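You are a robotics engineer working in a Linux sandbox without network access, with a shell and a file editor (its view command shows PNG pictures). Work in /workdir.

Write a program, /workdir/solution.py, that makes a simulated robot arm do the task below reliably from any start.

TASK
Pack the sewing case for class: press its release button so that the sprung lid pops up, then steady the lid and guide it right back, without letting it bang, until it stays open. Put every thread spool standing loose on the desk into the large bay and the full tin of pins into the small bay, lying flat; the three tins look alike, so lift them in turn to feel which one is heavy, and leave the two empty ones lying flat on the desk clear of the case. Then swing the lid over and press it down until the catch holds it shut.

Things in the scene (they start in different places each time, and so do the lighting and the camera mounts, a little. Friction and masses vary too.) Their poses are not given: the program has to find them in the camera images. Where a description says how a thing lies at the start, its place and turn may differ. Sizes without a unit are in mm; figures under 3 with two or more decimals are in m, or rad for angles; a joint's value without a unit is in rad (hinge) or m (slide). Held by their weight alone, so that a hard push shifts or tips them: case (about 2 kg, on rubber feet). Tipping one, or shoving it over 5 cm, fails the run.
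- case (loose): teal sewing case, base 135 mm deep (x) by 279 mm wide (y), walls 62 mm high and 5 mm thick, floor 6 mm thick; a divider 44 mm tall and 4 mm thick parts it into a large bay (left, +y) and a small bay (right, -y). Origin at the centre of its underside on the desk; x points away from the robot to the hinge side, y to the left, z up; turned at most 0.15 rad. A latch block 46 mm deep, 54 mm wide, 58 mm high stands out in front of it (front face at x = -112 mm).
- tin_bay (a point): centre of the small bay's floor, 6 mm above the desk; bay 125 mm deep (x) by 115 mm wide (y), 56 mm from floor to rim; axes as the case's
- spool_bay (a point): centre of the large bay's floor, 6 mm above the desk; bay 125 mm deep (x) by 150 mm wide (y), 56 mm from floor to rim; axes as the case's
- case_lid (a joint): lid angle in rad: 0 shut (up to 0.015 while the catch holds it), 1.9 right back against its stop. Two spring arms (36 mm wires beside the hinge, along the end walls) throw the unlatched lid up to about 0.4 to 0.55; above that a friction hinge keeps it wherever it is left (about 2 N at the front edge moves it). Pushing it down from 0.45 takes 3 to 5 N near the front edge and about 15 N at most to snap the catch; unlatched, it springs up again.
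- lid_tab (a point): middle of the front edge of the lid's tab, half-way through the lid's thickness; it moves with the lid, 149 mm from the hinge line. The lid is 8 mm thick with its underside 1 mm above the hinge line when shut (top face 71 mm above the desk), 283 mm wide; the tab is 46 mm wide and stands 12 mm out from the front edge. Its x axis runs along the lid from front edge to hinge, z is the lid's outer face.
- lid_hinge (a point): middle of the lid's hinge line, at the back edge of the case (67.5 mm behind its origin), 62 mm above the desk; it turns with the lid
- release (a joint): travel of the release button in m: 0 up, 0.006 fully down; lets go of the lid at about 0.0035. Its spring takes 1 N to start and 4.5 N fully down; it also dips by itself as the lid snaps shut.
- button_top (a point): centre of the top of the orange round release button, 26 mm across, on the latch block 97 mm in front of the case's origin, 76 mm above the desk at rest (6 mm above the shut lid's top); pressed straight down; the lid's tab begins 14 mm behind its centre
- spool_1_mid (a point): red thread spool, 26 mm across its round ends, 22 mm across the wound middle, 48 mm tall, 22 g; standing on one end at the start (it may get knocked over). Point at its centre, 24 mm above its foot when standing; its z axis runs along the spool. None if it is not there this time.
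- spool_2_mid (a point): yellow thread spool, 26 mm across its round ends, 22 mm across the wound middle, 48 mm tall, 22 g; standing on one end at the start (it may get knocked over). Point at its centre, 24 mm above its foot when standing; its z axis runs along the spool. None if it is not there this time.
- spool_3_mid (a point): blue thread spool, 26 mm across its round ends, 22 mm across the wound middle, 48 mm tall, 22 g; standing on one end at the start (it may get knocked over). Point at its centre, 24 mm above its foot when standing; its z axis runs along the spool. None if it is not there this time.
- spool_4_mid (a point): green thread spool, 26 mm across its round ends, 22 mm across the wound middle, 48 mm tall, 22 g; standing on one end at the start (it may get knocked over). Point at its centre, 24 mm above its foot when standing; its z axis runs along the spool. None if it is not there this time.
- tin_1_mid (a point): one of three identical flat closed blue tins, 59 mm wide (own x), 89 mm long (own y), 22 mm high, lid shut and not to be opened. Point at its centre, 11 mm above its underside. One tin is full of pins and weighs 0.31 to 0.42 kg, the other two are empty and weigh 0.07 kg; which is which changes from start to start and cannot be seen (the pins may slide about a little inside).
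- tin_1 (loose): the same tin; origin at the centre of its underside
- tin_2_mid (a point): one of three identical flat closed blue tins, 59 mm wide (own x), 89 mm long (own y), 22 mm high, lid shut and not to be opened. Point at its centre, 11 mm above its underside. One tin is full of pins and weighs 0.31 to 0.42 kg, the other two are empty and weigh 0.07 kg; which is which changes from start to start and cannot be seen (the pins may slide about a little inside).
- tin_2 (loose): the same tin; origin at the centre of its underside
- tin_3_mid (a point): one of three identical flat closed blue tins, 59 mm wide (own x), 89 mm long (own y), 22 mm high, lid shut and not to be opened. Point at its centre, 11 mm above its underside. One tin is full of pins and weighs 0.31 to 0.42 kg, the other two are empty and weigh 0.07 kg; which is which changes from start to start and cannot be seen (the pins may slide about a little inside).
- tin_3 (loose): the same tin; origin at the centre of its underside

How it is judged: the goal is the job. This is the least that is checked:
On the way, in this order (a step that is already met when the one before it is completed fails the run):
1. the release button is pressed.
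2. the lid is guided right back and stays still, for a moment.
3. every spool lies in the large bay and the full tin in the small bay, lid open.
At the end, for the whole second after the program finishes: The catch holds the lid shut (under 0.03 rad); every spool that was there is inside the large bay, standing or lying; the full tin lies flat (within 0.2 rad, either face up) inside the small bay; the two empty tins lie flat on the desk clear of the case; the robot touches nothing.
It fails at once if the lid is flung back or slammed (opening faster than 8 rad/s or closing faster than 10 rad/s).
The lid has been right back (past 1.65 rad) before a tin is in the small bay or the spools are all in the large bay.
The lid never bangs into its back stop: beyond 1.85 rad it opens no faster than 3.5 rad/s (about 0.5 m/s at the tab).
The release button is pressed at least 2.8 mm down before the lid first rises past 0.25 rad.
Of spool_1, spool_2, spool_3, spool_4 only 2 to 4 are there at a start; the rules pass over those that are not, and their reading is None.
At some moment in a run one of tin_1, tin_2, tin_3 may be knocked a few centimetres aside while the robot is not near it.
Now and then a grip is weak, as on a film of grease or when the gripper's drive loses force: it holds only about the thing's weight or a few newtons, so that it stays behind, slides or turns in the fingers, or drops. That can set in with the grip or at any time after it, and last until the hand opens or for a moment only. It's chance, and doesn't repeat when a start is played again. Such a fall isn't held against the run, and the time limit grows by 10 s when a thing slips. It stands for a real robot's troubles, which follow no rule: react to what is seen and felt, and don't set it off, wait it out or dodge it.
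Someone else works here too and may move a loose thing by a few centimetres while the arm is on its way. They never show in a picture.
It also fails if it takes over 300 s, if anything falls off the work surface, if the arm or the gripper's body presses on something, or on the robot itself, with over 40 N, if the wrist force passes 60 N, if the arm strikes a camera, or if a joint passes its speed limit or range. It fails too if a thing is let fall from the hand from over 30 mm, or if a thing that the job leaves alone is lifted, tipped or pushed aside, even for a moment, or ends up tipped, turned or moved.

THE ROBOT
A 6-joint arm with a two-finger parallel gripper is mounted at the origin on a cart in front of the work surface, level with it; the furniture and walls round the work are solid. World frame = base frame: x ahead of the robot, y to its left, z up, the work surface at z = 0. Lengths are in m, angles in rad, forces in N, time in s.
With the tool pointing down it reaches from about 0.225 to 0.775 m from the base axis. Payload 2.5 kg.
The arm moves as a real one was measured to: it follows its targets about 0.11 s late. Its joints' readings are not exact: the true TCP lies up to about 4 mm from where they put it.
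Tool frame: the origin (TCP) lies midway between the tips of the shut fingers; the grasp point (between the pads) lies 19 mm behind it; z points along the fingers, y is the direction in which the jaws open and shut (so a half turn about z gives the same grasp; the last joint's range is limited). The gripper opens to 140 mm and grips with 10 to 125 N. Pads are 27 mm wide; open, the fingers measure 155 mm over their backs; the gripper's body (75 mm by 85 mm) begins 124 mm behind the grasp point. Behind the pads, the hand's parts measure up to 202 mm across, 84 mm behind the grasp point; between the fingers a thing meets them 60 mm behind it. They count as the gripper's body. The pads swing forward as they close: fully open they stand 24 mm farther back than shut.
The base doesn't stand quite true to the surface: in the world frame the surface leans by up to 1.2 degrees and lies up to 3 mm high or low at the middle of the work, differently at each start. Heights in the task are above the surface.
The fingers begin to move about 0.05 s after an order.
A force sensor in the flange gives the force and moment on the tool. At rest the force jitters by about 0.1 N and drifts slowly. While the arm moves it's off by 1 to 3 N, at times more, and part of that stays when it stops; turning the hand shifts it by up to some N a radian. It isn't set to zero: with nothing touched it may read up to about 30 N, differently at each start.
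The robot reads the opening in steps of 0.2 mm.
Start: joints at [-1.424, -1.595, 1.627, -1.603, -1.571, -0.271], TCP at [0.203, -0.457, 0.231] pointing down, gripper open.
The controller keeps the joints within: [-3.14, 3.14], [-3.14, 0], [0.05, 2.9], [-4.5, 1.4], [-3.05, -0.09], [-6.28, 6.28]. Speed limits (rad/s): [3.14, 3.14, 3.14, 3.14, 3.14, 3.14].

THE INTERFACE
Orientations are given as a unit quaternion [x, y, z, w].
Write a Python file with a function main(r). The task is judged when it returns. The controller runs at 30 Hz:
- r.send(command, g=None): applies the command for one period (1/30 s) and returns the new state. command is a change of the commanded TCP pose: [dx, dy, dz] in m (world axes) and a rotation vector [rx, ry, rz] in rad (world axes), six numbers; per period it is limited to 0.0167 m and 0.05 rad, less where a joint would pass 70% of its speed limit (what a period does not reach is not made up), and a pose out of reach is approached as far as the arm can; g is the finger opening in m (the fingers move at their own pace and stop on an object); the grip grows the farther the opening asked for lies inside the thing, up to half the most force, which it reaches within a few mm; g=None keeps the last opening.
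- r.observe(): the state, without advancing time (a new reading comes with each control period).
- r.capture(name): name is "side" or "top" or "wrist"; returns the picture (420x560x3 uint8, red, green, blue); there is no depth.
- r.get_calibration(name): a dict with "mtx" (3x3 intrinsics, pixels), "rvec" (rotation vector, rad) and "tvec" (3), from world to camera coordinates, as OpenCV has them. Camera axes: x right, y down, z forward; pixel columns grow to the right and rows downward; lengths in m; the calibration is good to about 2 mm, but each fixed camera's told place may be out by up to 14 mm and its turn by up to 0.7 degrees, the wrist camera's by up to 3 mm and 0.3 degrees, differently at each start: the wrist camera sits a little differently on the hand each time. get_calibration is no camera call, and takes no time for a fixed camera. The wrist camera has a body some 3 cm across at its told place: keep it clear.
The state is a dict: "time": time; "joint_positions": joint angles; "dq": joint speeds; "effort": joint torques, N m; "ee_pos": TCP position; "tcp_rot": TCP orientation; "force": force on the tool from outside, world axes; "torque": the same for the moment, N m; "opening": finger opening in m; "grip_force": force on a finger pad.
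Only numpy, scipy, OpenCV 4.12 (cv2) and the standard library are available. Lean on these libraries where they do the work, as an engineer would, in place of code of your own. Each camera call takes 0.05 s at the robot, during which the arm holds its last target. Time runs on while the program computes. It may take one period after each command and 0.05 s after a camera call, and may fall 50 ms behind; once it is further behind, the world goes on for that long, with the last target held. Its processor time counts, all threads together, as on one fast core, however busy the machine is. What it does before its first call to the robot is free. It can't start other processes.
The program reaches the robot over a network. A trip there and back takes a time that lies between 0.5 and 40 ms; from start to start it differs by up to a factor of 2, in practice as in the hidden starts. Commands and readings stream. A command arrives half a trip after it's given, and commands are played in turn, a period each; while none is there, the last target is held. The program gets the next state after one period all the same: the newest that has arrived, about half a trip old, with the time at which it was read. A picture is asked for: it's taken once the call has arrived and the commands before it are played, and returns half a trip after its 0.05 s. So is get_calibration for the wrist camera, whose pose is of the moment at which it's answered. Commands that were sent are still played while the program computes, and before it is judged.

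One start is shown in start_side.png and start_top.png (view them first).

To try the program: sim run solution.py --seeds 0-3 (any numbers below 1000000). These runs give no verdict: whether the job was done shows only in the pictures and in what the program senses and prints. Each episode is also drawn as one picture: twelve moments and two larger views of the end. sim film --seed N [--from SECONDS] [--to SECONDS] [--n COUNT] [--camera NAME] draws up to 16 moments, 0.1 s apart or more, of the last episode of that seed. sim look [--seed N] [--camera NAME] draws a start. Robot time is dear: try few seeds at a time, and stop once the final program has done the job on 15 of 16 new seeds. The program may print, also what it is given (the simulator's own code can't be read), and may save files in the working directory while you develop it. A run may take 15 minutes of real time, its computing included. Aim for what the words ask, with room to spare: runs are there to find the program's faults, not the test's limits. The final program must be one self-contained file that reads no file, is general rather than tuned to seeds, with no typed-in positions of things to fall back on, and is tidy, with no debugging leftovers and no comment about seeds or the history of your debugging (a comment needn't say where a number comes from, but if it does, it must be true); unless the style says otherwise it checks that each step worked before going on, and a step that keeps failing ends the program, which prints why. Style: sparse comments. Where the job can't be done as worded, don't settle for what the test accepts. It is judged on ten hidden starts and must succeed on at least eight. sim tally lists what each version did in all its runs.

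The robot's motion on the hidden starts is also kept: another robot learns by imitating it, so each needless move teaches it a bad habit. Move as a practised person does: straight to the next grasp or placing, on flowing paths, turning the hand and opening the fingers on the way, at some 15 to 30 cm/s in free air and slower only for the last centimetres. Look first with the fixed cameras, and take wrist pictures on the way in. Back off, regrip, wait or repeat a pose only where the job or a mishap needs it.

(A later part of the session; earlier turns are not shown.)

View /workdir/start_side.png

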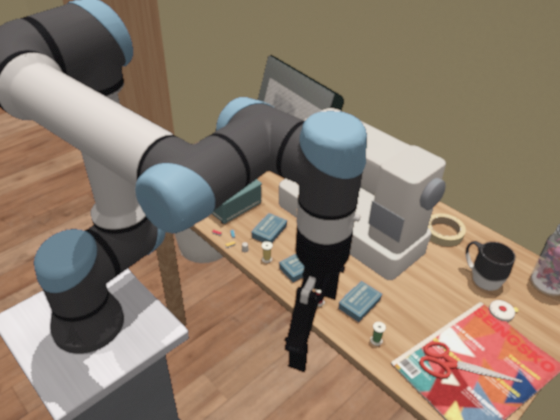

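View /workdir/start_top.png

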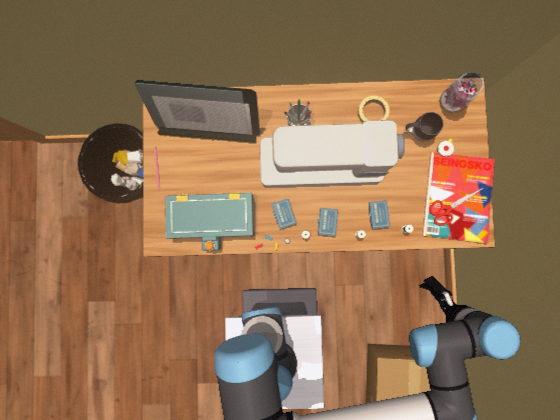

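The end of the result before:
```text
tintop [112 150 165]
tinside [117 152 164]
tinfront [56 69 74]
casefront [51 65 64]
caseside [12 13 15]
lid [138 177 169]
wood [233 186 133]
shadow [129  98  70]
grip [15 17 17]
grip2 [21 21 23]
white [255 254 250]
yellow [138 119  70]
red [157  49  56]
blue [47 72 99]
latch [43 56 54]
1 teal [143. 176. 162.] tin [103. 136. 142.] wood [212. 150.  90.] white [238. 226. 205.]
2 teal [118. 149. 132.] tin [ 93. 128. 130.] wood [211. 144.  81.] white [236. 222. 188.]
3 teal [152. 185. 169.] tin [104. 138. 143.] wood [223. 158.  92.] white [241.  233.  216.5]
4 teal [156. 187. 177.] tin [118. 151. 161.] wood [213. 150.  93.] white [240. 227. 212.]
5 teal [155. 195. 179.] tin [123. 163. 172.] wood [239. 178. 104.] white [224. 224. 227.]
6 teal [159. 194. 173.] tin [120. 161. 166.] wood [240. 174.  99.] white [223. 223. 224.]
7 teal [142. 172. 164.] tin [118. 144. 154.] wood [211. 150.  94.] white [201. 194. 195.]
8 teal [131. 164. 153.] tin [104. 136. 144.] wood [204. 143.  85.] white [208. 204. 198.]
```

```bash
cd /workdir; cat > part_vision.py <<'E'
"""Pack the sewing case: open it, stow the spools and the full tin, and shut it."""
import itertools
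from collections import deque

import cv2
import numpy as np
from scipy.optimize import least_squares
from scipy.spatial.transform import Rotation

DT = 1 / 30
UP = np.array([0.0, 0.0, 1.0])
REACH = (0.225, 0.775)

# The case in its own frame, the lid in the hinge's.
CASE_HALF = (0.0675, 0.1395)
RIM, FLOOR = 0.062, 0.006
HINGE = np.array([0.0675, 0.0, RIM])
BUTTON = np.array([-0.097, 0.0, 0.076])
BUTTON_TRAVEL = 0.006
LID_UNDER, LID_OVER, TAB_RADIUS = 0.001, 0.009, 0.149
LID_STOP = 1.9
SPOOL_BAY = np.array([0.0, 0.0595])
TIN_BAY = np.array([0.0, -0.077])

SPOOL_RADIUS, SPOOL_HEIGHT = 0.013, 0.048
TIN_LENGTH, TIN_WIDTH, TIN_HEIGHT = 0.089, 0.059, 0.022
PAD_HALF = 0.0135


class Failure(Exception):
    pass


def box(x, y, z):
    return np.array(list(itertools.product(x, y, z)))


BASE_BOX = box((-0.0675, 0.0675), (-0.1395, 0.1395), (0, RIM))
LATCH_BOX = box((-0.112, -0.05), (-0.027, 0.027), (0, 0.058))
LID_BOX = box((-0.137, 0), (-0.1415, 0.1415), (LID_UNDER, LID_OVER))
TAB_BOX = box((-TAB_RADIUS, -0.12), (-0.023, 0.023), (LID_UNDER, LID_OVER))
TIN_BOX = box((-TIN_LENGTH / 2, TIN_LENGTH / 2), (-TIN_WIDTH / 2, TIN_WIDTH / 2), (0, TIN_HEIGHT))


def turn(yaw):
    c, s = np.cos(yaw), np.sin(yaw)
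    return np.array([[c, -s, 0], [s, c, 0], [0, 0, 1]])


def wrap_half(angle):
    return (angle + np.pi / 2) % np.pi - np.pi / 2


def to_world(pose, points):
    """pose is x, y, z, yaw."""
    return np.asarray(points) @ turn(pose[3]).T + pose[:3]


def to_local(pose, xy):
    return (np.asarray(xy)[..., :2] - pose[:2]) @ turn(pose[3])[:2, :2]


def on_lid(points, angle):
    c, s = np.cos(angle), np.sin(angle)
    return np.asarray(points) @ np.array([[c, 0, -s], [0, 1, 0], [s, 0, c]]) + HINGE


def case_parts(pose):
    """pose is x, y, z, yaw, lid angle."""
    parts = BASE_BOX, LATCH_BOX, on_lid(LID_BOX, pose[4]), on_lid(TAB_BOX, pose[4])
    return [to_world(pose, part) for part in parts]


def tin_parts(pose):
    return [to_world(pose, TIN_BOX)]


# ---------------------------------------------------------------- seeing

class View:
    """A picture with the pose of the camera that took it."""

    def __init__(self, image, mtx, rot, centre):
        self.image, self.mtx, self.rot, self.centre = image, mtx, rot, centre

    def project(self, points):
        p = (points - self.centre) @ (self.mtx @ self.rot).T
        return p[..., :2] / p[..., 2:]

    def scale(self, point):
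        """Metres per pixel at a point."""
        return self.rot[2] @ (point - self.centre) / self.mtx[0, 0]

    def plan(self, centre, half, z, step=0.001):
        """The level plane at height z as a map: rows run along x, columns along y."""
        corner = np.asarray(centre[:2]) - half
        cell = np.array([[0, step, corner[0]], [step, 0, corner[1]], [0, 0, z]])
        cell[:, 2] -= self.centre
        size = np.rint(2 * np.asarray(half) / step).astype(int)
        image = cv2.warpPerspective(self.image, self.mtx @ self.rot @ cell, (size[1], size[0]),
                                    flags=cv2.INTER_LINEAR | cv2.WARP_INVERSE_MAP)
        return image, lambda col, row: corner + step * np.array([row, col])


def channels(image):
    return cv2.split(image.astype(np.float32))


def is_wood(image):
    r, g, b = channels(image)
    return (r - b > 0.2 * r) & (r > 1.08 * g) & (g > b) & (r > 45)


def is_cool(image):
    r, g, b = channels(image)
    return (g - r > 3) & (b > r - 4) & (g > 30)


def is_tin(image):
    r, g, b = channels(cv2.blur(image, (3, 3)))
    return (g - r > 8) & (b - g > -0.08 * (g - r)) & (g > 45)


def is_teal(image):
    r, g, b = channels(cv2.blur(image, (3, 3)))
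    return (g - r > 8) & (b - g < -0.08 * (g - r)) & (b > r)


def is_white(image):
    r, g, b = channels(image)
    return (b > 0.76 * r) & (r > 0.9 * g) & (r > 0.85 * b) & (g > 105)


def disc(radius):
    return cv2.getStructuringElement(cv2.MORPH_ELLIPSE, (2 * radius + 1,) * 2)


def contours(mask):
    return cv2.findContours(mask.astype(np.uint8), cv2.RETR_EXTERNAL, cv2.CHAIN_APPROX_NONE)[0]


def outside(hulls, pixels):
    """Signed distance of pixels from the union of the convex hulls of point sets."""
    best = np.full(len(pixels), np.inf)
    for points in hulls:
        corners = points[cv2.convexHull(points.astype(np.float32), returnPoints=False).ravel()]
        sides = np.roll(corners, -1, 0) - corners
        normals = sides[:, ::-1] * (1, -1) / (np.hypot(*sides.T)[:, None] + 1e-9)
        best = np.minimum(best, (pixels @ normals.T - (normals * corners).sum(1)).max(1))
    return best


def fit_outline(view, parts, guess, spread, own_colour, search):
    """Fit a model's silhouette to the edges where a teal or blue thing borders on wood.

    Returns the pose and the length of outline, in metres, that agrees with it.
    """
    guess, spread = np.array(guess, float), np.array(spread, float)
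    scale = view.scale(guess[:3])

    def distance(pose, pixels):
        return outside([view.project(part) for part in parts(pose)], pixels) + 0.8

    corners = view.project(np.vstack(parts(guess)))
    low = np.maximum(corners.min(0) - search / scale - 5, 0).astype(int)
    high = np.maximum(corners.max(0) + search / scale + 5, 0).astype(int)
    image = view.image[low[1]:high[1], low[0]:high[0]]
    if min(image.shape[:2]) < 10:
        return guess, 0.0
    usable = cv2.dilate(is_wood(image).astype(np.uint8), disc(3)) > 0
    usable &= cv2.dilate((cv2.split(image)[1] < 27).astype(np.uint8), disc(3)) == 0
    usable[:2] = usable[-2:] = usable[:, :2] = usable[:, -2:] = False
    own = cv2.morphologyEx(own_colour(image).astype(np.uint8), cv2.MORPH_OPEN, disc(2))
    usable &= cv2.dilate(own, disc(int(0.02 / scale))) > 0
    blobs = [c[:, 0] for c in contours(is_cool(image)) if cv2.contourArea(c) * scale ** 2 > 4e-4]
    pixels = np.vstack(blobs + [np.empty((0, 2), int)])
    pixels = pixels[usable[pixels[:, 1], pixels[:, 0]]] + low
    pixels = pixels[np.abs(distance(guess, pixels)) * scale < search]
    if len(pixels) < 20:
        return guess, 0.0
    sample = pixels[::len(pixels) // 160 + 1].astype(float)

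    x = np.zeros(len(guess))
    for softness in (0.012 / scale, 0.003 / scale + 0.5, 0.8):
        def residual(x):
            d = distance(guess + x * spread, sample) / softness
            return np.r_[np.sign(d) * np.sqrt(np.log1p(d * d)), 0.7 * x]
        x = least_squares(residual, x, method="lm", xtol=1e-2, ftol=1e-3, max_nfev=50).x
    pose = guess + x * spread
    return pose, np.sum(np.abs(distance(pose, pixels)) < 1.8) * scale


def find_blocks(view, colour, centre, half, z, sides):
    """Poses of rectangles of a colour with about the given sides (along own x, own y)."""
    step = 0.002
    image, where = view.plan(centre, half, z, step)
    mask = cv2.morphologyEx(colour(image).astype(np.uint8), cv2.MORPH_CLOSE, disc(2))
    found = []
    for contour in contours(cv2.morphologyEx(mask, cv2.MORPH_OPEN, disc(4))):
        if not 0.6 < cv2.contourArea(contour) * step ** 2 / np.prod(sides) < 1.6:
            continue
        corners = np.array([where(*c) for c in cv2.boxPoints(cv2.minAreaRect(contour))])
        edges = sorted((corners[1] - corners[0], corners[2] - corners[1]), key=np.linalg.norm)
        along = edges[int(sides[0] > sides[1])]
        found.append(np.r_[corners.mean(0), wrap_half(np.arctan2(along[1], along[0]))])
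    return found


def find_standing_spools(view, centre, half, z):
    """Centres of white discs of a spool's size at the height z of its top."""
    image, where = view.plan(centre, half, z)
    white = is_white(image).astype(np.uint8)
    found = []
    for contour in contours(cv2.morphologyEx(white, cv2.MORPH_CLOSE, disc(1))):
        if not 330 < cv2.contourArea(contour) < 2200:
            continue
        col, row, w, h = cv2.boundingRect(contour)
        blob = np.zeros((h + 2, w + 2), np.uint8)
        cv2.drawContours(blob, [contour], -1, 1, -1, offset=(1 - col, 1 - row))
        depth = cv2.distanceTransform(blob, cv2.DIST_L2, cv2.DIST_MASK_PRECISE)
        if not 10.8 < depth.max() < 17:
            continue
        rows, cols = np.nonzero(depth > depth.max() - 1.5)
        at = np.array([cols.mean() + col - 1, rows.mean() + row - 1])
        angles = np.linspace(0, 2 * np.pi, 24, endpoint=False)
        ring = (at + 21 * np.c_[np.cos(angles), np.sin(angles)]).astype(np.float32)
        around = cv2.remap(image, ring[None], None, cv2.INTER_NEAREST)
        r, g, _ = channels(around)
        if np.mean(is_wood(around) & (r < 1.75 * g)) > 0.45:
            found.append(where(*at))
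    return found
E
cat > a4.py <<'E'
import pickle,time
from part_vision import *
np.set_printoptions(precision=4,suppress=True,linewidth=170)
log,pics=pickle.load(open('d/p1.pkl','rb'))
def V(im,c):
    Rm=cv2.Rodrigues(np.array(c['rvec'],float))[0]; return View(im,np.array(c['mtx']),Rm,-Rm.T@np.ravel(c['tvec']))
views=[V(p[2],p[3]) for p in pics]
C=(0.5,0);H=np.array([0.25,0.7])
for i in range(9):
    v=views[0] if i==0 else V(cv2.imread(f'pics/look_{i}.png')[...,::-1].copy(),pics[0][3])
    t=time.time()
    cs=find_blocks(v,is_teal,C,H,0.071,(0.137,0.283)); ts=find_blocks(v,is_tin,C,H,0.022,(.089,.059)); sp=find_standing_spools(v,C,H,0.048)
    print(i,cs,len(ts),len(sp),np.array(sp).round(3).tolist(),time.time()-t)
    c=cs[0]; t=time.time(); print('   ',fit_outline(v,case_parts,[c[0]+.015,c[1],0,c[2],0],[.03,.03,.001,.2,.001],is_teal,.04),time.time()-t)
    if i==0: c0=c;t0=ts
for k in (10,12,15):
  for d in ((0,0),(.03,.02),(-.025,-.035)):
    t=time.time();print(k,fit_outline(views[k],case_parts,[c0[0]+.015+d[0],c0[1]+d[1],0,c0[2],0],[.03,.03,.005,.2,.001],is_teal,.055),time.time()-t)
for k in (2,3,5,6,8,10):
    print(k,find_standing_spools(views[k],C,H,0.048))
    for c in t0:
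        t=time.time();print('  ',fit_outline(views[k],tin_parts,[c[0],c[1],0,c[2]],[.03,.03,.001,.3],is_tin,.035),time.time()-t)
E
python3 a4.py
```

```text
0 [array([ 0.5063,  0.2117, -0.1272])] 0 3 [[0.457, -0.127], [0.441, -0.297], [0.423, -0.167]] 0.04634809494018555
    (array([ 0.5198,  0.2134, -0.0002, -0.1271, -0.    ]), np.float64(0.7384053888655123)) 0.015416145324707031
1 [array([ 0.5475,  0.2074, -0.1892])] 0 2 [[0.413, -0.194], [0.366, -0.467]] 0.018633604049682617
    (array([ 0.5592,  0.2076,  0.0005, -0.1834,  0.0001]), np.float64(0.580928298148885)) 0.015185832977294922
2 [array([0.4971, 0.2155, 0.1244])] 0 1 [[0.735, 0.483]] 0.01652669906616211
    (array([ 0.5158,  0.217 , -0.    ,  0.1212,  0.    ]), np.float64(0.3552422992045907)) 0.016000032424926758
3 [array([ 0.5063,  0.2117, -0.1272])] 0 3 [[0.457, -0.127], [0.441, -0.297], [0.423, -0.167]] 0.017802953720092773
    (array([ 0.5198,  0.2134, -0.0002, -0.1271, -0.    ]), np.float64(0.7384053888655123)) 0.013933420181274414
4 [array([0.535, 0.194, 0.   ])] 3 2 [[0.466, -0.452], [0.394, -0.309]] 0.016050338745117188
    (array([0.5504, 0.1965, 0.0003, 0.0084, 0.    ]), np.float64(0.7324666210125512)) 0.012684822082519531
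5 [array([ 0.4476,  0.2835, -0.1326])] 0 4 [[0.413, -0.13], [0.389, -0.293], [0.379, -0.207], [0.375, -0.381]] 0.01592421531677246
    (array([ 0.4676,  0.2845,  0.0021, -0.1249,  0.0002]), np.float64(0.8641273891878244)) 0.014112472534179688
6 [array([0.5691, 0.2171, 0.0624])] 0 3 [[0.427, -0.293], [0.425, -0.238], [0.404, -0.161]] 0.01618647575378418
    (array([ 0.5828,  0.2205, -0.0012,  0.0674, -0.0001]), np.float64(0.7894048984916373)) 0.013647079467773438
7 [array([ 0.5058,  0.2823, -0.0907])] 1 4 [[0.44, -0.111], [0.429, -0.404], [0.412, -0.338], [0.406, -0.188]] 0.016508102416992188
    (array([ 0.5187,  0.2855, -0.0008, -0.0889, -0.0001]), np.float64(0.8011925439337915)) 0.016800403594970703
8 [array([0.4955, 0.2923, 0.1244])] 0 3 [[0.414, -0.168], [0.409, -0.228], [0.407, -0.388]] 0.015717267990112305
    (array([0.5107, 0.298 , 0.0023, 0.1317, 0.0002]), np.float64(0.8560826834438966)) 0.014284133911132812
10 (array([ 0.5103,  0.2044,  0.0046, -0.1118,  0.0006]), np.float64(0.21193438937246323)) 0.024354219436645508
10 (array([ 0.5104,  0.2044,  0.0046, -0.1118,  0.0006]), np.float64(0.2149816800387209)) 0.028881072998046875
10 (array([ 0.5103,  0.2043,  0.0047, -0.1118,  0.0006]), np.float64(0.2093951730484098)) 0.024204015731811523
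12 (array([ 0.5133,  0.2034, -0.0018, -0.1406,  0.0002]), np.float64(0.3314887719343573)) 0.0196840763092041
12 (array([ 0.5133,  0.2034, -0.0018, -0.1408,  0.0002]), np.float64(0.3238520556352117)) 0.020856857299804688
12 (array([ 0.5134,  0.2032, -0.0022, -0.1408,  0.0004]), np.float64(0.30738306669766685)) 0.02007293701171875
15 (array([ 0.5216,  0.1942, -0.0148, -0.1323, -0.0001]), np.float64(0.29956577920610783)) 0.019295215606689453
15 (array([ 0.5217,  0.1944, -0.0143, -0.1371, -0.0002]), np.float64(0.2801507935164079)) 0.016974687576293945
15 (array([ 0.5216,  0.1942, -0.0149, -0.1323, -0.0001]), np.float64(0.2953176409706141)) 0.02021646499633789
2 [array([ 0.4245, -0.303 ])]
3 [array([ 0.4445, -0.308 ])]
5 []
6 [array([ 0.4458, -0.13  ]), array([ 0.4442, -0.3062])]
8 [array([ 0.444 , -0.3055])]
10 [array([ 0.4457, -0.1297]), array([ 0.4111, -0.1699])]
```

```bash
cd /workdir; cat > draw.py <<'E'
import cv2,numpy as np
def overlay(v,parts,k=3,crop=None):
    im=cv2.resize(v.image[...,::-1],None,fx=k,fy=k,interpolation=cv2.INTER_CUBIC)
    for p in parts:
        q=((v.project(p)+.5)*k-.5)
        for i in range(8):
            for b in (1,2,4):
                if not i&b: cv2.line(im,tuple(np.rint(q[i]*8).astype(int)),tuple(np.rint(q[i|b]*8).astype(int)),(255,0,255),1,cv2.LINE_AA,3)
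    return im
E
cat >> a4.py <<'E'
from draw import overlay
o=[]
for k in (10,12,15):
    p,_=fit_outline(views[k],case_parts,[c0[0]+.015,c0[1],0,c0[2],0],[.03,.03,.005,.2,.001],is_teal,.055)
    o.append(overlay(views[k],case_parts(p))[660:])
cv2.imwrite('m.png',np.vstack(o))
E
python3 a4.py >/dev/null
```

View /workdir/m.png

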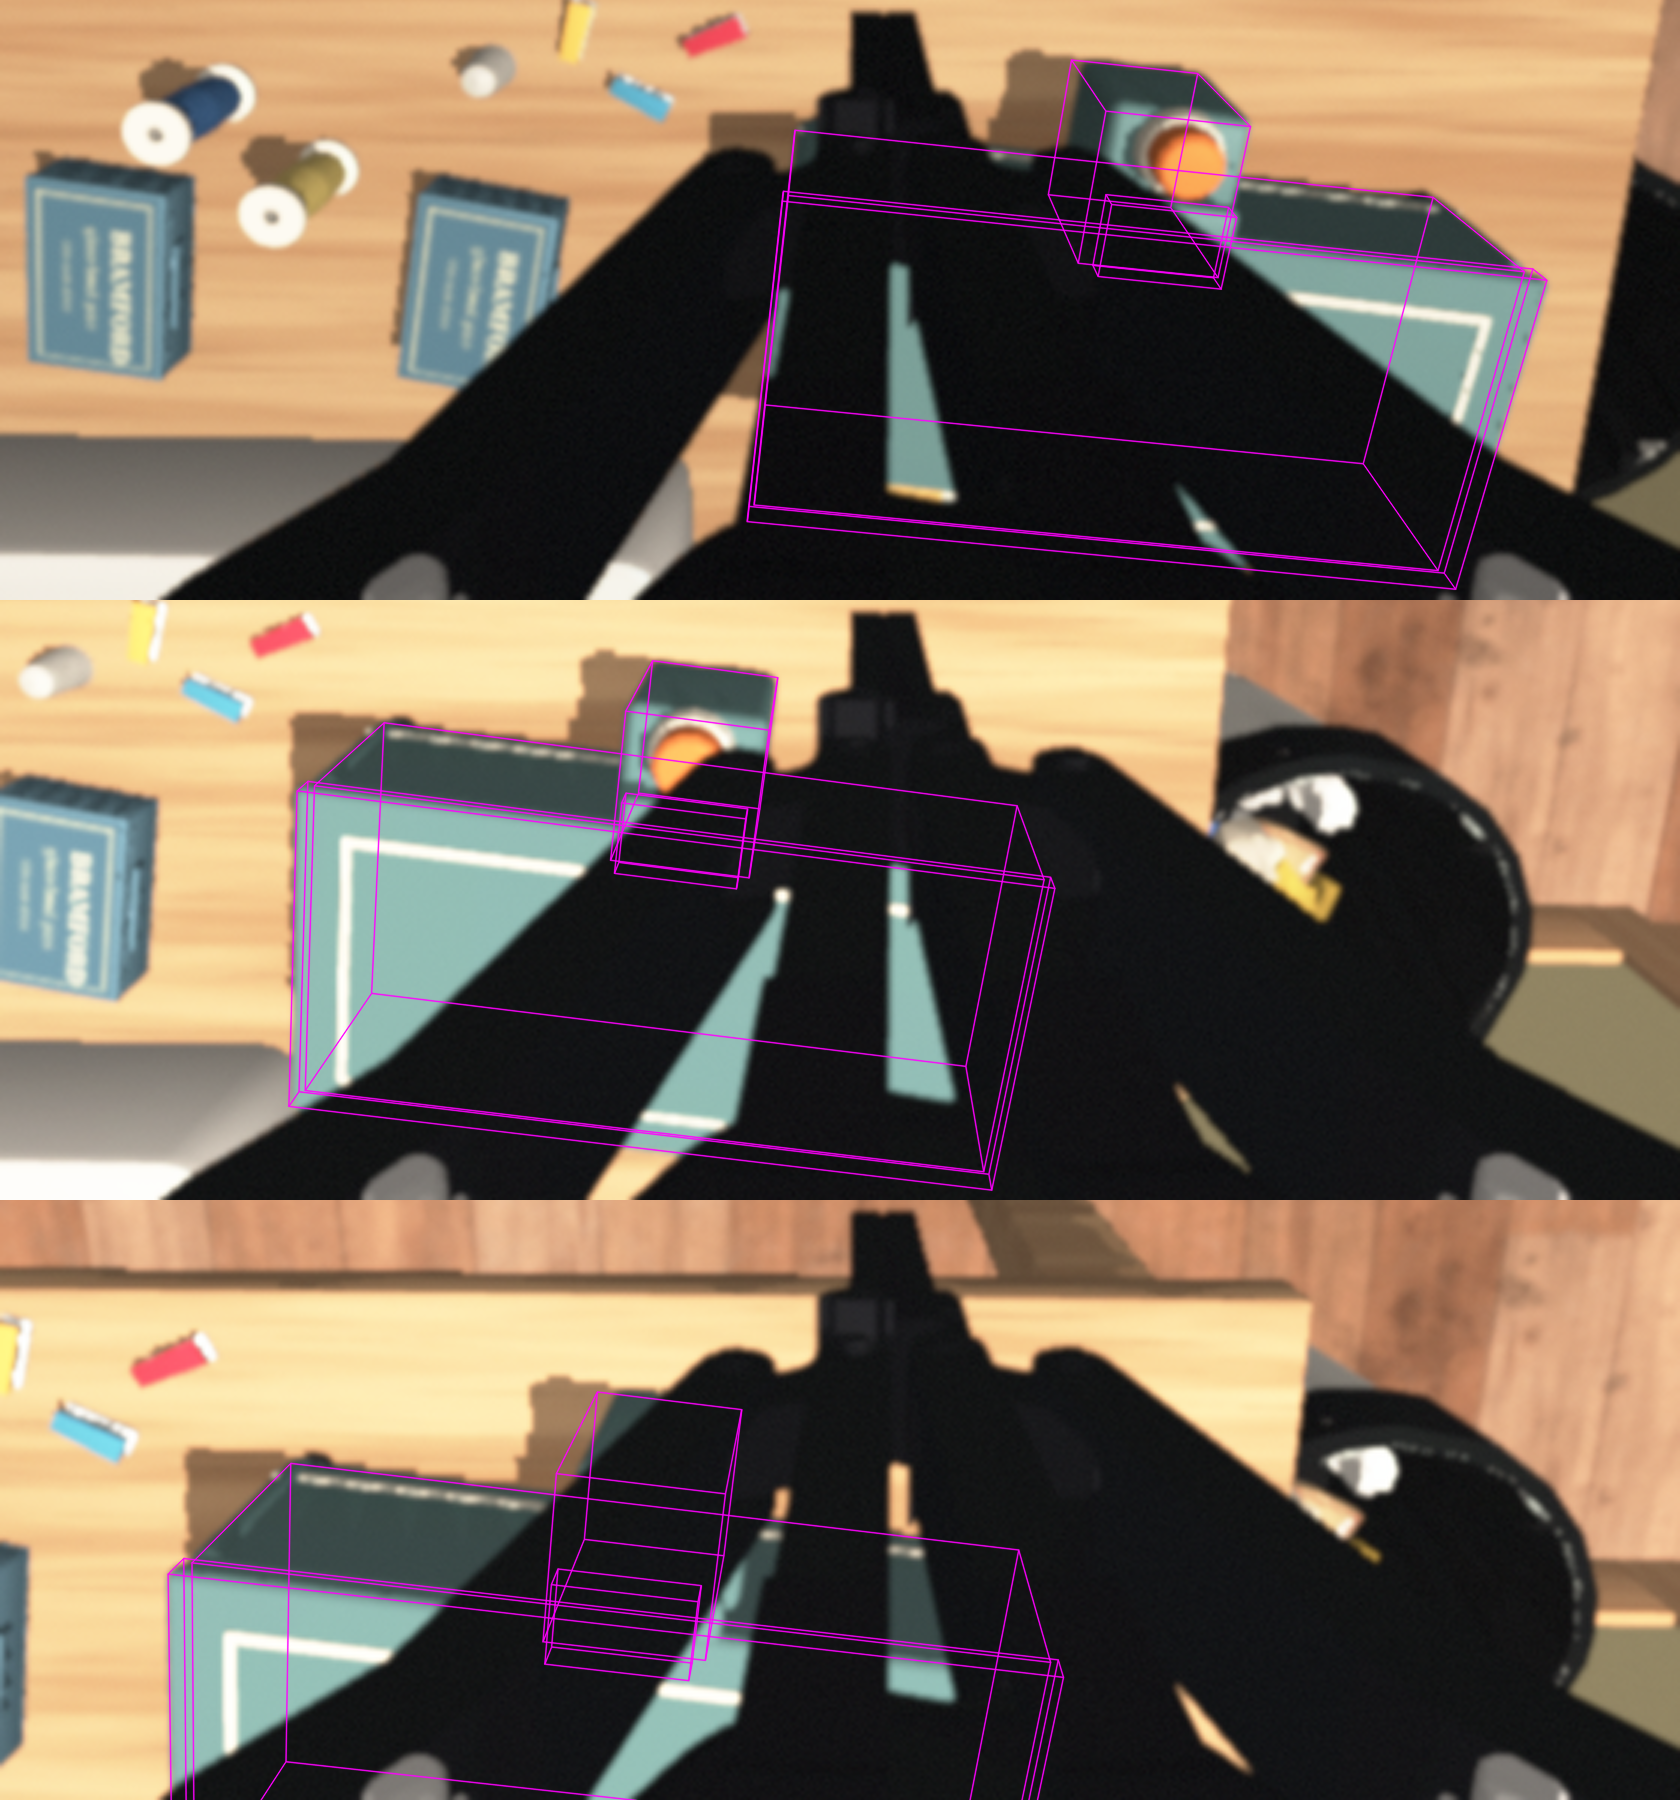

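```bash
cd /workdir; python3 - <<'E'
s=open('part_vision.py').read()
s=s.replace("return (r - b > 0.2 * r) & (r > 1.08 * g) & (g > b) & (r > 45)","return (r - b > 0.22 * r) & (r > g) & (g > b) & (r > 40)")
s=s.replace('''    return (b > 0.76 * r) & (r > 0.9 * g) & (r > 0.85 * b) & (g > 105)''','''    blueness = b / (r + 1)
    desk = is_wood(image[::4, ::4])
    limit = 0.45 + 0.52 * np.median(blueness[::4, ::4][desk]) if desk.any() else 0.76
    return (blueness > limit) & (r > 0.92 * g) & (r > 0.85 * b) & (g > 105)''')
a=s.index("    usable = cv2.dilate(is_wood"); b=s.index("    pixels = pixels[np.abs(distance(guess")
s=s[:a]+'''    wood = is_wood(image)
    own = cv2.morphologyEx(own_colour(image).astype(np.uint8), cv2.MORPH_OPEN, disc(1))
    edge = ~wood & grown(wood, 1) & grown(is_cool(image) & grown(own, 0.02 / scale), 4)
    edge &= ~grown(image[..., 1] < 27, 3)
    pixels = np.argwhere(edge)[:, ::-1] + low
'''+s[b:]
s=s.replace("+ 0.8\n","+ 0.6\n")
s=s.replace('''def contours(mask):''','''def grown(mask, radius):
    return cv2.dilate(mask.astype(np.uint8), np.ones((2 * int(radius) + 1,) * 2, np.uint8)) > 0


def contours(mask):''')
s=s.replace('''    mask = cv2.morphologyEx(colour(image).astype(np.uint8), cv2.MORPH_CLOSE, disc(2))
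    found = []
''','''    own = cv2.morphologyEx(colour(image).astype(np.uint8), cv2.MORPH_OPEN, disc(1))
    mask = np.zeros_like(own)
    cv2.drawContours(mask, contours(grown(own, 3) & ~is_wood(image)), -1, 1, -1)
    found = []
''')
open('part_vision.py','w').write(s)
E
python3 a4.py
```

```text
0 [array([ 0.4984,  0.2128, -0.1272])] 3 3 [[0.457, -0.127], [0.44, -0.295], [0.423, -0.167]] 0.035849809646606445
    (array([ 0.5198,  0.2131, -0.0002, -0.1227, -0.    ]), np.float64(0.9898894447959882)) 0.018785476684570312
1 [array([ 0.5393,  0.2089, -0.1853])] 3 2 [[0.412, -0.193], [0.366, -0.465]] 0.03169822692871094
    (array([ 0.5609,  0.2075,  0.0015, -0.1817,  0.0001]), np.float64(1.0680460113741286)) 0.02049398422241211
2 [array([0.4965, 0.213 , 0.1227])] 0 3 [[0.458, -0.143], [0.439, -0.445], [0.426, -0.239]] 0.022983551025390625
    (array([0.518 , 0.2174, 0.001 , 0.1243, 0.0001]), np.float64(1.0484197497872112)) 0.018793106079101562
3 [array([ 0.4984,  0.2128, -0.1272])] 3 3 [[0.457, -0.127], [0.44, -0.295], [0.423, -0.167]] 0.02155280113220215
    (array([ 0.5198,  0.2131, -0.0002, -0.1227, -0.    ]), np.float64(0.9898894447959882)) 0.017583131790161133
4 [array([0.527, 0.194, 0.   ])] 3 2 [[0.466, -0.453], [0.395, -0.308]] 0.021573305130004883
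    (array([0.5501, 0.197 , 0.0007, 0.0072, 0.0001]), np.float64(0.9497278148652976)) 0.01630568504333496
5 [array([ 0.4463,  0.2839, -0.1326])] 3 4 [[0.414, -0.13], [0.389, -0.293], [0.379, -0.207], [0.375, -0.382]] 0.022352933883666992
    (array([ 0.4673,  0.2847,  0.0016, -0.1302,  0.0002]), np.float64(1.067181853950278)) 0.01755356788635254
6 [array([0.559 , 0.2182, 0.0624])] 0 3 [[0.426, -0.292], [0.425, -0.238], [0.404, -0.161]] 0.02101612091064453
    (array([ 0.5825,  0.2218, -0.0004,  0.0701, -0.0001]), np.float64(1.0727521662478732)) 0.016931772232055664
7 [array([ 0.4979,  0.2826, -0.095 ])] 3 4 [[0.44, -0.111], [0.43, -0.403], [0.413, -0.339], [0.406, -0.188]] 0.023597002029418945
    (array([ 0.5186,  0.2851,  0.0002, -0.0883,  0.    ]), np.float64(0.9976211542425357)) 0.017004728317260742
8 [array([0.4883, 0.2918, 0.123 ])] 3 3 [[0.414, -0.168], [0.409, -0.228], [0.407, -0.388]] 0.021228790283203125
    (array([0.5107, 0.2971, 0.0015, 0.1315, 0.0001]), np.float64(1.0524357340935817)) 0.017458677291870117
10 (array([ 0.5109,  0.2051,  0.0041, -0.1153,  0.0002]), np.float64(0.44528131349124833)) 0.017789602279663086
10 (array([ 0.5109,  0.2051,  0.0041, -0.1152,  0.0002]), np.float64(0.45170797137072766)) 0.021018505096435547
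10 (array([ 0.5109,  0.2051,  0.0041, -0.1153,  0.0002]), np.float64(0.4399261713719305)) 0.022472381591796875
12 (array([ 0.5124,  0.2041,  0.    , -0.1409,  0.0002]), np.float64(0.49130072425916255)) 0.021372318267822266
12 (array([ 0.5124,  0.2042,  0.0001, -0.1416,  0.0002]), np.float64(0.4983913168971399)) 0.024374008178710938
12 (array([ 0.5128,  0.2035, -0.0007, -0.1438,  0.    ]), np.float64(0.48539238864026407)) 0.04547691345214844
15 (array([ 0.5129,  0.2041,  0.0005, -0.1436, -0.0004]), np.float64(0.3290822069663547)) 0.01578998565673828
15 (array([ 0.5129,  0.2041,  0.0004, -0.1437, -0.0004]), np.float64(0.3358699965325852)) 0.0244293212890625
15 (array([ 0.5129,  0.2041,  0.0004, -0.1437, -0.0004]), np.float64(0.32552097631503507)) 0.020462512969970703
2 [array([ 0.4245, -0.303 ])]
   (array([ 0.4965, -0.0645,  0.0001, -0.173 ]), np.float64(0.05911423521614467)) 0.00569915771484375
   (array([ 0.4909, -0.3846, -0.0051,  0.0635]), np.float64(0.39276654716538073)) 0.0062160491943359375
   (array([ 0.4897, -0.2257, -0.0034, -0.15  ]), np.float64(0.29868523390930163)) 0.005804777145385742
3 [array([ 0.4445, -0.3082])]
   (array([ 0.5004, -0.0626, -0.    , -0.2028]), np.float64(0.10035103413715148)) 0.005490779876708984
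   (array([ 0.4946, -0.3834, -0.    ,  0.0934]), np.float64(0.08648183589013408)) 0.005129575729370117
   (array([ 0.4927, -0.2235, -0.0035, -0.1625]), np.float64(0.3072143033818985)) 0.005898237228393555
5 []
   (array([ 0.5094, -0.0579,  0.    , -0.1974]), 0.0) 0.0009303092956542969
   (array([ 0.495 , -0.3727, -0.001 ,  0.0139]), np.float64(0.0959475052451197)) 0.005780220031738281
   (array([ 0.4934, -0.2138, -0.0031, -0.1565]), np.float64(0.3083458555543069)) 0.006758928298950195
6 [array([ 0.446 , -0.1302]), array([ 0.4444, -0.3062])]
   (array([ 0.5013, -0.0613, -0.0035, -0.2053]), np.float64(0.3383463861697097)) 0.0069065093994140625
   (array([ 0.4965, -0.3879, -0.0079,  0.0502]), np.float64(0.3642893605127138)) 0.0062868595123291016
   (array([ 0.4901, -0.2249, -0.0014, -0.1691]), np.float64(0.09277960392478325)) 0.005788564682006836
8 [array([ 0.444 , -0.3059])]
   (array([ 0.5002, -0.0617, -0.    , -0.1992]), np.float64(0.1339052211773871)) 0.005023956298828125
   (array([ 0.4943, -0.3862, -0.0042,  0.0545]), np.float64(0.17246802504830058)) 0.0067386627197265625
   (array([ 0.4915, -0.2254,  0.    , -0.175 ]), np.float64(0.09019401197078594)) 0.0047800540924072266
10 [array([ 0.4455, -0.1296]), array([ 0.4112, -0.1698])]
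   (array([ 0.5004, -0.0644, -0.0014, -0.1971]), np.float64(0.2472040934527359)) 0.006237983703613281
   (array([ 0.5041, -0.3796,  0.    ,  0.0588]), 0.0) 5.3882598876953125e-05
   (array([ 0.4932, -0.2289, -0.0057, -0.1571]), np.float64(0.3498905217867039)) 0.007057666778564453
```

```bash
cd /workdir; cat > a5.py <<'E'
from part_vision import *
for i in range(1,9):
    im=cv2.imread(f'pics/look_{i}.png')[...,::-1].copy()[170:255,130:415]
    n,lab,st,_=cv2.connectedComponentsWithStats(is_cool(im).astype(np.uint8))
    r,g,b=channels(cv2.blur(im,(3,3)))
    print(i,[(st[k,4],np.percentile(((b-g)/(g-r+1e-3))[(lab==k)&(g-r>10)],[10,50,90]).round(2).tolist()) for k in range(1,n) if st[k,4]>200])
E
python3 a5.py
```

```text
1 [(np.int32(1018), [-0.94, -0.44, -0.37]), (np.int32(2199), [-0.52, -0.41, -0.38]), (np.int32(480), [-0.23, 0.07, 0.22]), (np.int32(447), [-0.3, 0.07, 0.24]), (np.int32(454), [-0.24, 0.06, 0.23])]
2 [(np.int32(990), [-1.29, -0.62, -0.56]), (np.int32(2201), [-0.69, -0.59, -0.56]), (np.int32(409), [-0.6, -0.25, 0.0]), (np.int32(432), [-0.63, -0.25, 0.0]), (np.int32(428), [-0.68, -0.25, 0.0])]
3 [(np.int32(979), [-0.94, -0.55, -0.43]), (np.int32(2156), [-0.63, -0.52, -0.46]), (np.int32(421), [-0.4, 0.0, 0.19]), (np.int32(439), [-0.3, 0.0, 0.16]), (np.int32(432), [-0.43, -0.03, 0.18])]
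4 [(np.int32(1009), [-0.77, -0.35, -0.29]), (np.int32(2148), [-0.43, -0.32, -0.29]), (np.int32(443), [-0.09, 0.18, 0.34]), (np.int32(431), [-0.14, 0.18, 0.32]), (np.int32(453), [-0.06, 0.19, 0.32])]
5 [(np.int32(3751), [-0.45, -0.4, -0.34]), (np.int32(437), [-0.43, 0.0, 0.2]), (np.int32(455), [-0.32, 0.03, 0.21]), (np.int32(431), [-0.33, 0.0, 0.2])]
6 [(np.int32(3523), [-0.68, -0.63, -0.56]), (np.int32(406), [-0.5, -0.16, 0.08]), (np.int32(404), [-0.56, -0.16, 0.1]), (np.int32(415), [-0.63, -0.14, 0.08])]
7 [(np.int32(3559), [-0.35, -0.28, -0.21]), (np.int32(418), [-0.12, 0.18, 0.38]), (np.int32(432), [-0.09, 0.2, 0.39]), (np.int32(436), [-0.07, 0.23, 0.42])]
8 [(np.int32(3833), [-0.45, -0.34, -0.3]), (np.int32(463), [-0.24, 0.1, 0.26]), (np.int32(437), [-0.18, 0.1, 0.25]), (np.int32(447), [-0.25, 0.1, 0.27])]
```

```bash
cd /workdir; python3 - <<'E'
s=open('part_vision.py').read()
a=s.index("def is_tin"); b=s.index("def is_white")
s=s[:a]+s[b:]
s=s.replace("def fit_outline(view, parts, guess, spread, own_colour, search):","def fit_outline(view, parts, guess, spread, search, others=()):")
s=s.replace('''    own = cv2.morphologyEx(own_colour(image).astype(np.uint8), cv2.MORPH_OPEN, disc(1))
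    edge = ~wood & grown(wood, 1) & grown(is_cool(image) & grown(own, 0.02 / scale), 4)
''','''    cool = cv2.morphologyEx(is_cool(image).astype(np.uint8), cv2.MORPH_OPEN, disc(1))
    edge = ~wood & grown(wood, 1) & grown(cool, 5)
''')
s=s.replace('''    if len(pixels) < 20:''','''    pixels = pixels[outside([view.project(part) for part in others], pixels) > 0.004 / scale]
    if len(pixels) < 20:''')
s=s.replace("def find_blocks(view, colour, centre, half, z, sides):","def find_blocks(view, centre, half, z, sides):").replace("own = cv2.morphologyEx(colour(image)","own = cv2.morphologyEx(is_cool(image)").replace("rectangles of a colour","teal or blue rectangles")
open('part_vision.py','w').write(s)
E
cat > part_arm.py <<'E'


# ---------------------------------------------------------------- moving

def tool_rotation(yaw):
    """Fingers down; at yaw 0 they open along y and the camera is on the robot's side."""
    return Rotation.from_euler("xz", (np.pi, np.pi + yaw))


def pad_setback(opening):
    """How far the fingertips stand behind the TCP at an opening."""
    return 0.1 * (1 - np.sqrt(1 - (opening / 0.2 - 0.049) ** 2))


def rounded(points, blend):
    """A dense path through the points, with its corners rounded off."""
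    points = [p for i, p in enumerate(points) if i == 0 or np.linalg.norm(p - points[i - 1]) > 1e-5]
    path = [points[0]]
    t = np.linspace(0, 1, 14)[:, None]
    for i in range(1, len(points) - 1):
        before, after = points[i - 1] - points[i], points[i + 1] - points[i]
        a = before * min(1 if i == 1 else 0.5, blend / np.linalg.norm(before))
        b = after * min(1 if i == len(points) - 2 else 0.5, blend / np.linalg.norm(after))
        path.extend(points[i] + (1 - t) ** 2 * a + t ** 2 * b)
    path = np.array(path + [points[-1]])
    arc = np.r_[0, np.cumsum(np.linalg.norm(np.diff(path, axis=0), axis=1))]
    even = np.linspace(0, arc[-1], max(int(arc[-1] / 0.001), 4))
    return np.column_stack([np.interp(even, arc, c) for c in path.T]), even


class Arm:
    ACCELERATION = 0.8

    def __init__(self, robot):
        self.robot = robot
        self.state = robot.observe()
        self.pos = np.array(self.state["ee_pos"], float)
        self.rot = Rotation.from_quat(self.state["tcp_rot"])
        x_axis = self.rot.as_matrix()[:, 0]
        self.yaw = np.arctan2(-x_axis[1], -x_axis[0])
        self.speed = 0.0
        self.forces = deque([np.array(self.state["force"])], maxlen=30)
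        self.cameras = {name: self.calibration(name) for name in ("top", "side", "wrist")}
        mtx, rot, centre = self.cameras["wrist"]
        tool = self.rot.as_matrix()
        self.cameras["wrist"] = mtx, rot @ tool, (centre - self.pos) @ tool

    def calibration(self, name):
        c = self.robot.get_calibration(name)
        rot = cv2.Rodrigues(np.array(c["rvec"], float))[0]
        return np.array(c["mtx"], float), rot, -rot.T @ np.ravel(c["tvec"])

    @property
    def at(self):
        return np.array(self.state["ee_pos"], float)

    def force(self, samples=2):
        return np.mean(list(self.forces)[-samples:], axis=0)

    def look(self, name):
        before = self.robot.observe()
        image = self.robot.capture(name)
        after = self.state = self.robot.observe()
        mtx, rot, centre = self.cameras[name]
        if name == "wrist":
            # The picture dates from the start of the 0.05 s that the call takes.
            share = 1 - 0.05 / max(after["time"] - before["time"], 0.05)
            tool = Rotation.from_quat([before["tcp_rot"], after["tcp_rot"]])
            tool = tool.mean([1 - share, share]).as_matrix()
            origin = (1 - share) * np.array(before["ee_pos"]) + share * self.at
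            rot, centre = rot @ tool.T, origin + tool @ centre
        return View(image, mtx, rot, centre)

    def step(self, pos, yaw, opening=None):
        rot = tool_rotation(yaw)
        shift = pos - self.pos
        shift *= min(1, 0.016 / (np.linalg.norm(shift) + 1e-9))
        self.state = self.robot.send(np.r_[shift, (rot * self.rot.inv()).as_rotvec()], opening)
        self.pos, self.rot, self.yaw = self.pos + shift, rot, yaw
        self.forces.append(np.array(self.state["force"]))

    def hold(self, seconds, opening=None):
        self.speed = 0.0
        for _ in range(round(seconds / DT)):
            self.step(self.pos, self.yaw, opening)

    def move(self, points, yaw=None, speed=0.28, end_speed=0.0, creep=None, blend=0.06,
             opening=None, late=0.0, turning=(0.0, 1.0), stop=None):
        """Flow through the points; returns False if stop() ended the move early.

        creep is (length, speed) of a slow last stretch. The fingers go to the opening after
        the length late, and the hand turns to the yaw within the given shares of the path.
        """
        path, arc = rounded([self.pos] + [np.asarray(p, float) for p in points], blend)
        ds = max(arc[1], 1e-7)
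        share = np.clip((arc / (arc[-1] + 1e-9) - turning[0]) / (turning[1] - turning[0]), 0, 1)
        yaws = self.yaw + (0 if yaw is None else yaw - self.yaw) * share ** 2 * (3 - 2 * share)
        bend = np.linalg.norm(np.gradient(np.gradient(path, axis=0), axis=0), axis=1) / ds ** 2
        limit = np.minimum(speed, np.sqrt(1.2 / (bend + 1e-6)))
        limit = np.minimum(limit, 1.15 * ds / (np.abs(np.gradient(yaws)) + 1e-9))
        if creep:
            limit[arc >= arc[-1] - creep[0]] = np.minimum(creep[1], limit[arc >= arc[-1] - creep[0]])
        limit[0], limit[-1] = min(limit[0], self.speed), min(limit[-1], end_speed)
        ramp = 2 * self.ACCELERATION * arc
        square = np.minimum.accumulate(limit ** 2 - ramp) + ramp
        square = np.minimum.accumulate((square + ramp)[::-1])[::-1] - ramp
        v = np.sqrt(np.maximum(square, 1e-8))
        times = np.r_[0, np.cumsum(2 * ds / (v[1:] + v[:-1]))]
        for t in np.linspace(0, times[-1], int(np.ceil(times[-1] / DT)) + 1)[1:]:
            pos = np.array([np.interp(t, times, c) for c in path.T])
            due = np.interp(t, times, arc) >= late
            self.step(pos, np.interp(t, times, yaws), opening if due else None)
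            if stop and stop():
                self.speed = 0.0
                return False
        self.speed = v[-1]
        return True
E
cat > part_task.py <<'E'


def main(r):
    arm = Arm(r)
    top = arm.look("top")
    C, H = (0.5, 0), np.array([0.25, 0.7])
    c = find_blocks(top, C, H, 0.071, (0.137, 0.283))[0]
    case, _ = fit_outline(top, case_parts, [c[0] + .02, c[1], 0, c[2], 0], [.03, .03, 1e-5, .2, 1e-5], .04)
    tins = find_blocks(top, C, H, TIN_HEIGHT, (TIN_LENGTH, TIN_WIDTH))
    spools = sorted(find_standing_spools(top, C, H, SPOOL_HEIGHT), key=lambda s: -s[1])
    arm.move([to_world(case, BUTTON + (0.01, 0, 0.07))], yaw=case[3], opening=0, end_speed=0.04)
    seen, n = fit_outline(arm.look("wrist"), case_parts, case, [.03, .03, .005, .2, 1e-5], .055)
    print("case", case, seen, n)
    shift = seen[:2] - case[:2]; case = seen
    zc = case[2]
    f0 = arm.force(8)
    arm.move([to_world(case, BUTTON + (-0.007, 0, 0.02)), to_world(case, BUTTON + (-0.007, 0, -0.012))], yaw=case[3], speed=0.15,
             creep=(0.016, 0.015), stop=lambda: arm.force(1)[2] - f0[2] > 7)
    print("press", arm.at, arm.state["time"])
    case[2] = arm.at[2] - 0.070
    arm.step(arm.at + 0.001 * UP, arm.yaw); arm.hold(0.1)
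    def tip(a):
        p = on_lid([-TAB_RADIUS, 0, LID_UNDER if a < np.pi/2 else LID_UNDER], a) if a < np.pi/2 else on_lid([-TAB_RADIUS + .012, 0, LID_UNDER], a) + .012 * UP
        return to_world(case, p + (-PAD_HALF - 0.008 * max(np.cos(a), 0) * 0, 0, -0.012))
    arm.move([to_world(case, BUTTON + (-0.007, 0, 0.03)), tip(0.38)], speed=0.12, end_speed=0.06)
    arm.look("side")
    arm.move([tip(a) for a in np.linspace(0.45, 1.86, 20)], speed=0.14, creep=(0.015, 0.05))
    arm.hold(0.15)
    g = case.copy(); g[2] = zc; g[4] = 1.86
    print("open", fit_outline(arm.look("wrist"), case_parts, g, [.03, .03, 1e-5, .2, .3], .04), arm.state["time"])
    arm.look("side"); arm.look("top")
    g = case.copy(); g[2] = zc; g[4] = 1.86
    slots = [(0.026, 0.033), (0.026, -0.033), (-0.026, 0.033), (-0.026, -0.033)]
    via = [arm.pos + turn(case[3]) @ (-0.07, 0, 0)]
    z = case[2]
    for s, slot in zip(spools, slots):
        s = s + shift
        arm.move(via + [np.r_[s, z + 0.115]], yaw=0, opening=0.06, end_speed=0.04, late=0.03)
        f = find_standing_spools(arm.look("wrist"), s, np.array([.09, .09]), zc + SPOOL_HEIGHT)
        print("spool", s, f)
        s = min(f, key=lambda p: np.linalg.norm(p - s))
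        arm.move([np.r_[s, z + 0.07], np.r_[s, z + 0.025]], speed=0.15, opening=0.048)
        arm.hold(0.3, 0.015)
        print("  grip", arm.state["opening"], arm.state["grip_force"])
        arm.look("top")
        t = to_world(case, np.r_[SPOOL_BAY + slot, 0])
        arm.move([np.r_[s, z + 0.115], t + 0.115 * UP], yaw=case[3], end_speed=0.04, blend=0.04)
        print("  case", fit_outline(arm.look("wrist"), case_parts, g, [.03, .03, 1e-5, .2, .1], .05))
        f0 = arm.force(8)
        arm.move([t + 0.018 * UP], speed=0.15, creep=(0.022, 0.02), stop=lambda: arm.force(1)[2] - f0[2] > 3)
        print("  touch", arm.at[2] - z, arm.state["time"])
        arm.step(arm.at, arm.yaw)
        arm.hold(0.2, 0.042)
        via = [t + 0.115 * UP]
    for c in sorted(tins, key=lambda c: -c[1]):
        p = np.r_[c[:2] + shift, zc, c[2]]
        arm.move(via + [np.r_[p[:2], z + 0.10]], yaw=p[3], opening=0.085, end_speed=0.04, late=0.07, blend=0.04)
        p, n = fit_outline(arm.look("wrist"), tin_parts, p, [.03, .03, 1e-5, .3], .05, case_parts(g))
        print("tin", c, p, n)
        arm.move([np.r_[p[:2], z + 0.05], np.r_[p[:2], z + 0.007]], yaw=p[3], speed=0.15)
        f0 = arm.force(10)
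        arm.hold(0.4, 0.045)
        f1 = arm.force(4)
        arm.move([np.r_[p[:2], z + 0.027]], speed=0.1)
        arm.hold(0.4)
        w = f0[2] - arm.force(8)[2]
        print("  weight", w, f1 - f0, arm.state["opening"], arm.state["grip_force"], arm.state["time"])
        arm.look("wrist")
        if w > 1.8:
            break
        arm.move([np.r_[p[:2], z + 0.0075]], speed=0.1)
        arm.hold(0.2, 0.085)
        via = [np.r_[p[:2], z + 0.1]]
    t = to_world(case, np.r_[TIN_BAY, 0])
    arm.move([np.r_[p[:2], z + 0.10], t + 0.10 * UP], yaw=case[3], end_speed=0.04, blend=0.03)
    print("  case", fit_outline(arm.look("wrist"), case_parts, g, [.03, .03, 1e-5, .2, .1], .05))
    f0 = arm.force(8)
    arm.move([t + 0.0 * UP], speed=0.15, creep=(0.022, 0.02), stop=lambda: arm.force(1)[2] - f0[2] > 4)
    print("  touch", arm.at[2] - z, arm.state["time"])
    arm.step(arm.at, arm.yaw)
    arm.hold(0.2, 0.072)
    arm.move([t + 0.12 * UP], end_speed=0.04)
    arm.look("wrist")
    def back(a):
        p = on_lid([-0.133, 0, LID_OVER], a)
        p[0] = max(p[0], on_lid([-TAB_RADIUS, 0, LID_OVER], a)[0])
        return to_world(case, p + (PAD_HALF, 0, 0))
    b = back(1.9) + turn(case[3]) @ (0.012, 0, 0)
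    arm.move([to_world(case, (0.04, -0.03, 0.235)), np.r_[b[:2], z + 0.235], b], opening=0, blend=0.03, speed=0.22)
    arm.look("side")
    arm.move([back(a) for a in np.linspace(1.9, 0.1, 24)], speed=0.15, end_speed=0.03)
    print("closing", arm.state["time"])
    arm.move([back(0) - 0.004 * UP], speed=0.012, stop=lambda: arm.force(1)[2] - f0[2] - w > 22)
    print("  shut", arm.at[2] - z, arm.state["time"])
    arm.step(arm.at + 0.001 * UP, arm.yaw)
    arm.move([arm.pos + 0.09 * UP], speed=0.15)
    arm.hold(0.1)
    g[4] = 0.1
    print("end", fit_outline(arm.look("wrist"), case_parts, g, [.03, .03, 1e-5, .2, .3], .05))
    arm.look("side"); arm.look("top")
E
cat > part_rec.py <<'E'


_main = main
def main(r):
    import pickle, traceback, hashlib
    np.set_printoptions(precision=4, suppress=True, linewidth=170)
    log, views = [], []
    step, look = Arm.step, Arm.look
    def rstep(self, pos, yaw, opening=None):
        step(self, pos, yaw, opening); log.append((self.pos, yaw, opening, self.state))
    def rlook(self, name):
        v = look(self, name); views.append((name, self.state["time"], v.image, v.mtx, v.rot, v.centre)); return v
    Arm.step, Arm.look = rstep, rlook
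    key = "%06d" % (abs(r.get_calibration("top")["tvec"][0]) * 1e9 % 1e6)
    print("key", key)
    try:
        _main(r)
    except Exception:
        print(traceback.format_exc())
    finally:
        Arm.step, Arm.look = step, look
        pickle.dump((log, views), open("d/%s.pkl" % key, "wb"))
E
cat > mk.sh <<'E'
cat part_vision.py part_arm.py part_task.py > solution.py; cat solution.py part_rec.py > dev.py
E
cat > show.py <<'E'
import sys,pickle,cv2,numpy as np
log,views=pickle.load(open(f'd/{sys.argv[1]}.pkl','rb'))
t0,t1=(float(sys.argv[2]),float(sys.argv[3])) if len(sys.argv)>3 else (0,999)
ims=[]
for i,v in enumerate(views):
    if t0<=v[1]<=t1 and (len(sys.argv)<5 or v[0] in sys.argv[4]):
        im=v[2][...,::-1].copy(); cv2.putText(im,f'{i} {v[0]} {v[1]:.1f}',(5,20),0,.6,(255,255,255),2); ims.append(im)
while len(ims)%3: ims.append(ims[0]*0)
cv2.imwrite('m.png',np.vstack([np.hstack(ims[i:i+3]) for i in range(0,len(ims),3)]))
E
cat > tr.py <<'E'
import sys,pickle,numpy as np
np.set_printoptions(precision=1,suppress=True,linewidth=170,floatmode='fixed')
log,views=pickle.load(open(f'd/{sys.argv[1]}.pkl','rb'))
t0,t1=float(sys.argv[2]),float(sys.argv[3]); k=int(sys.argv[4]) if len(sys.argv)>4 else 1
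L=[l for l in log if t0<=l[3]['time']<=t1]; f0=np.mean([l[3]['force'] for l in L[:3]],0)
for p,y,g,s in L[::k]: print('%.2f'%s['time'],'cz %.1f'%(p[2]*1e3),s['ee_pos']*1e3,s['force']-f0,s['torque']*100,'%.1f %.0f'%(s['opening']*1e3,s['grip_force']),s['effort'][1:3]*10)
E
sh mk.sh; sim run dev.py --seeds 2
```

```text
seed 2: ran (47.83 s, 0.12 s of it while the program computed)
  peaks (forces smoothed over 0.04 s; joint_speed as a share of its limit): {'wrist_N': 26.57, 'joint_speed': 0.63}; upsets: ['spool_1 was moved 19 mm at 9.4 s']
  printed:
    key 203592
    case [ 0.5199  0.2137 -0.     -0.1242  0.    ] [ 0.5102  0.2064  0.0025 -0.1274 -0.    ] 0.8063883848998348
    press [0.408  0.2198 0.0745] 4.3417
    open (array([ 0.511 ,  0.206 ,  0.0025, -0.1315,  1.929 ]), np.float64(1.151050453441268)) 7.0583
    spool [ 0.4472 -0.1339] [array([ 0.4428, -0.1304]), array([ 0.4115, -0.17  ])]
      grip 0.019260000000000003 60.812864298713976
      case (array([ 0.5097,  0.2073,  0.0025, -0.1269,  1.7843]), np.float64(1.0296819828262485))
      touch 0.0386453891335519 13.55
    spool [ 0.4132 -0.1747] [array([ 0.4082, -0.1712])]
      grip 0.0198 60.81317672302248
      case (array([ 0.5104,  0.2073,  0.0025, -0.1278,  1.8851]), np.float64(1.159386960511349))
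      touch 0.03930524983382004 20.5917
    spool [ 0.4303 -0.3019] [array([ 0.4438, -0.3091])]
      grip 0.019440000000000002 60.847200612479355
      case (array([ 0.5105,  0.207 ,  0.0025, -0.1313,  1.7962]), np.float64(0.8125847961387928))
      touch 0.04036171232153488 28.4417
    tin [ 0.509  -0.0578 -0.1974] [ 0.4998 -0.0639  0.0025 -0.1996] 0.22507540164119436
      weight 0.6992183035855817 [-1.8897  0.7661 10.6665] 0.05544 62.52894329049013 32.675
    tin [ 0.5013 -0.2212 -0.1526] [ 0.492  -0.2255  0.0025 -0.155 ] 0.21991297038581623
      weight 3.852338631208788 [-1.0583  0.5993 10.9339] 0.055260000000000004 62.868429924419615 36.625
      case (array([ 0.5105,  0.2066,  0.0025, -0.1326,  1.8318]), np.float64(0.594358394031519))
      touch 0.01886664246574138 39.575
    closing 44.1
      shut 0.07150596594236247 45.3667
    end (array([ 0.5108,  0.2064,  0.0025, -0.1294, -0.0037]), np.float64(0.855569335765792))
seed 2 drawn, picture: /workdir/pics/film_3_2.png
1 run
```

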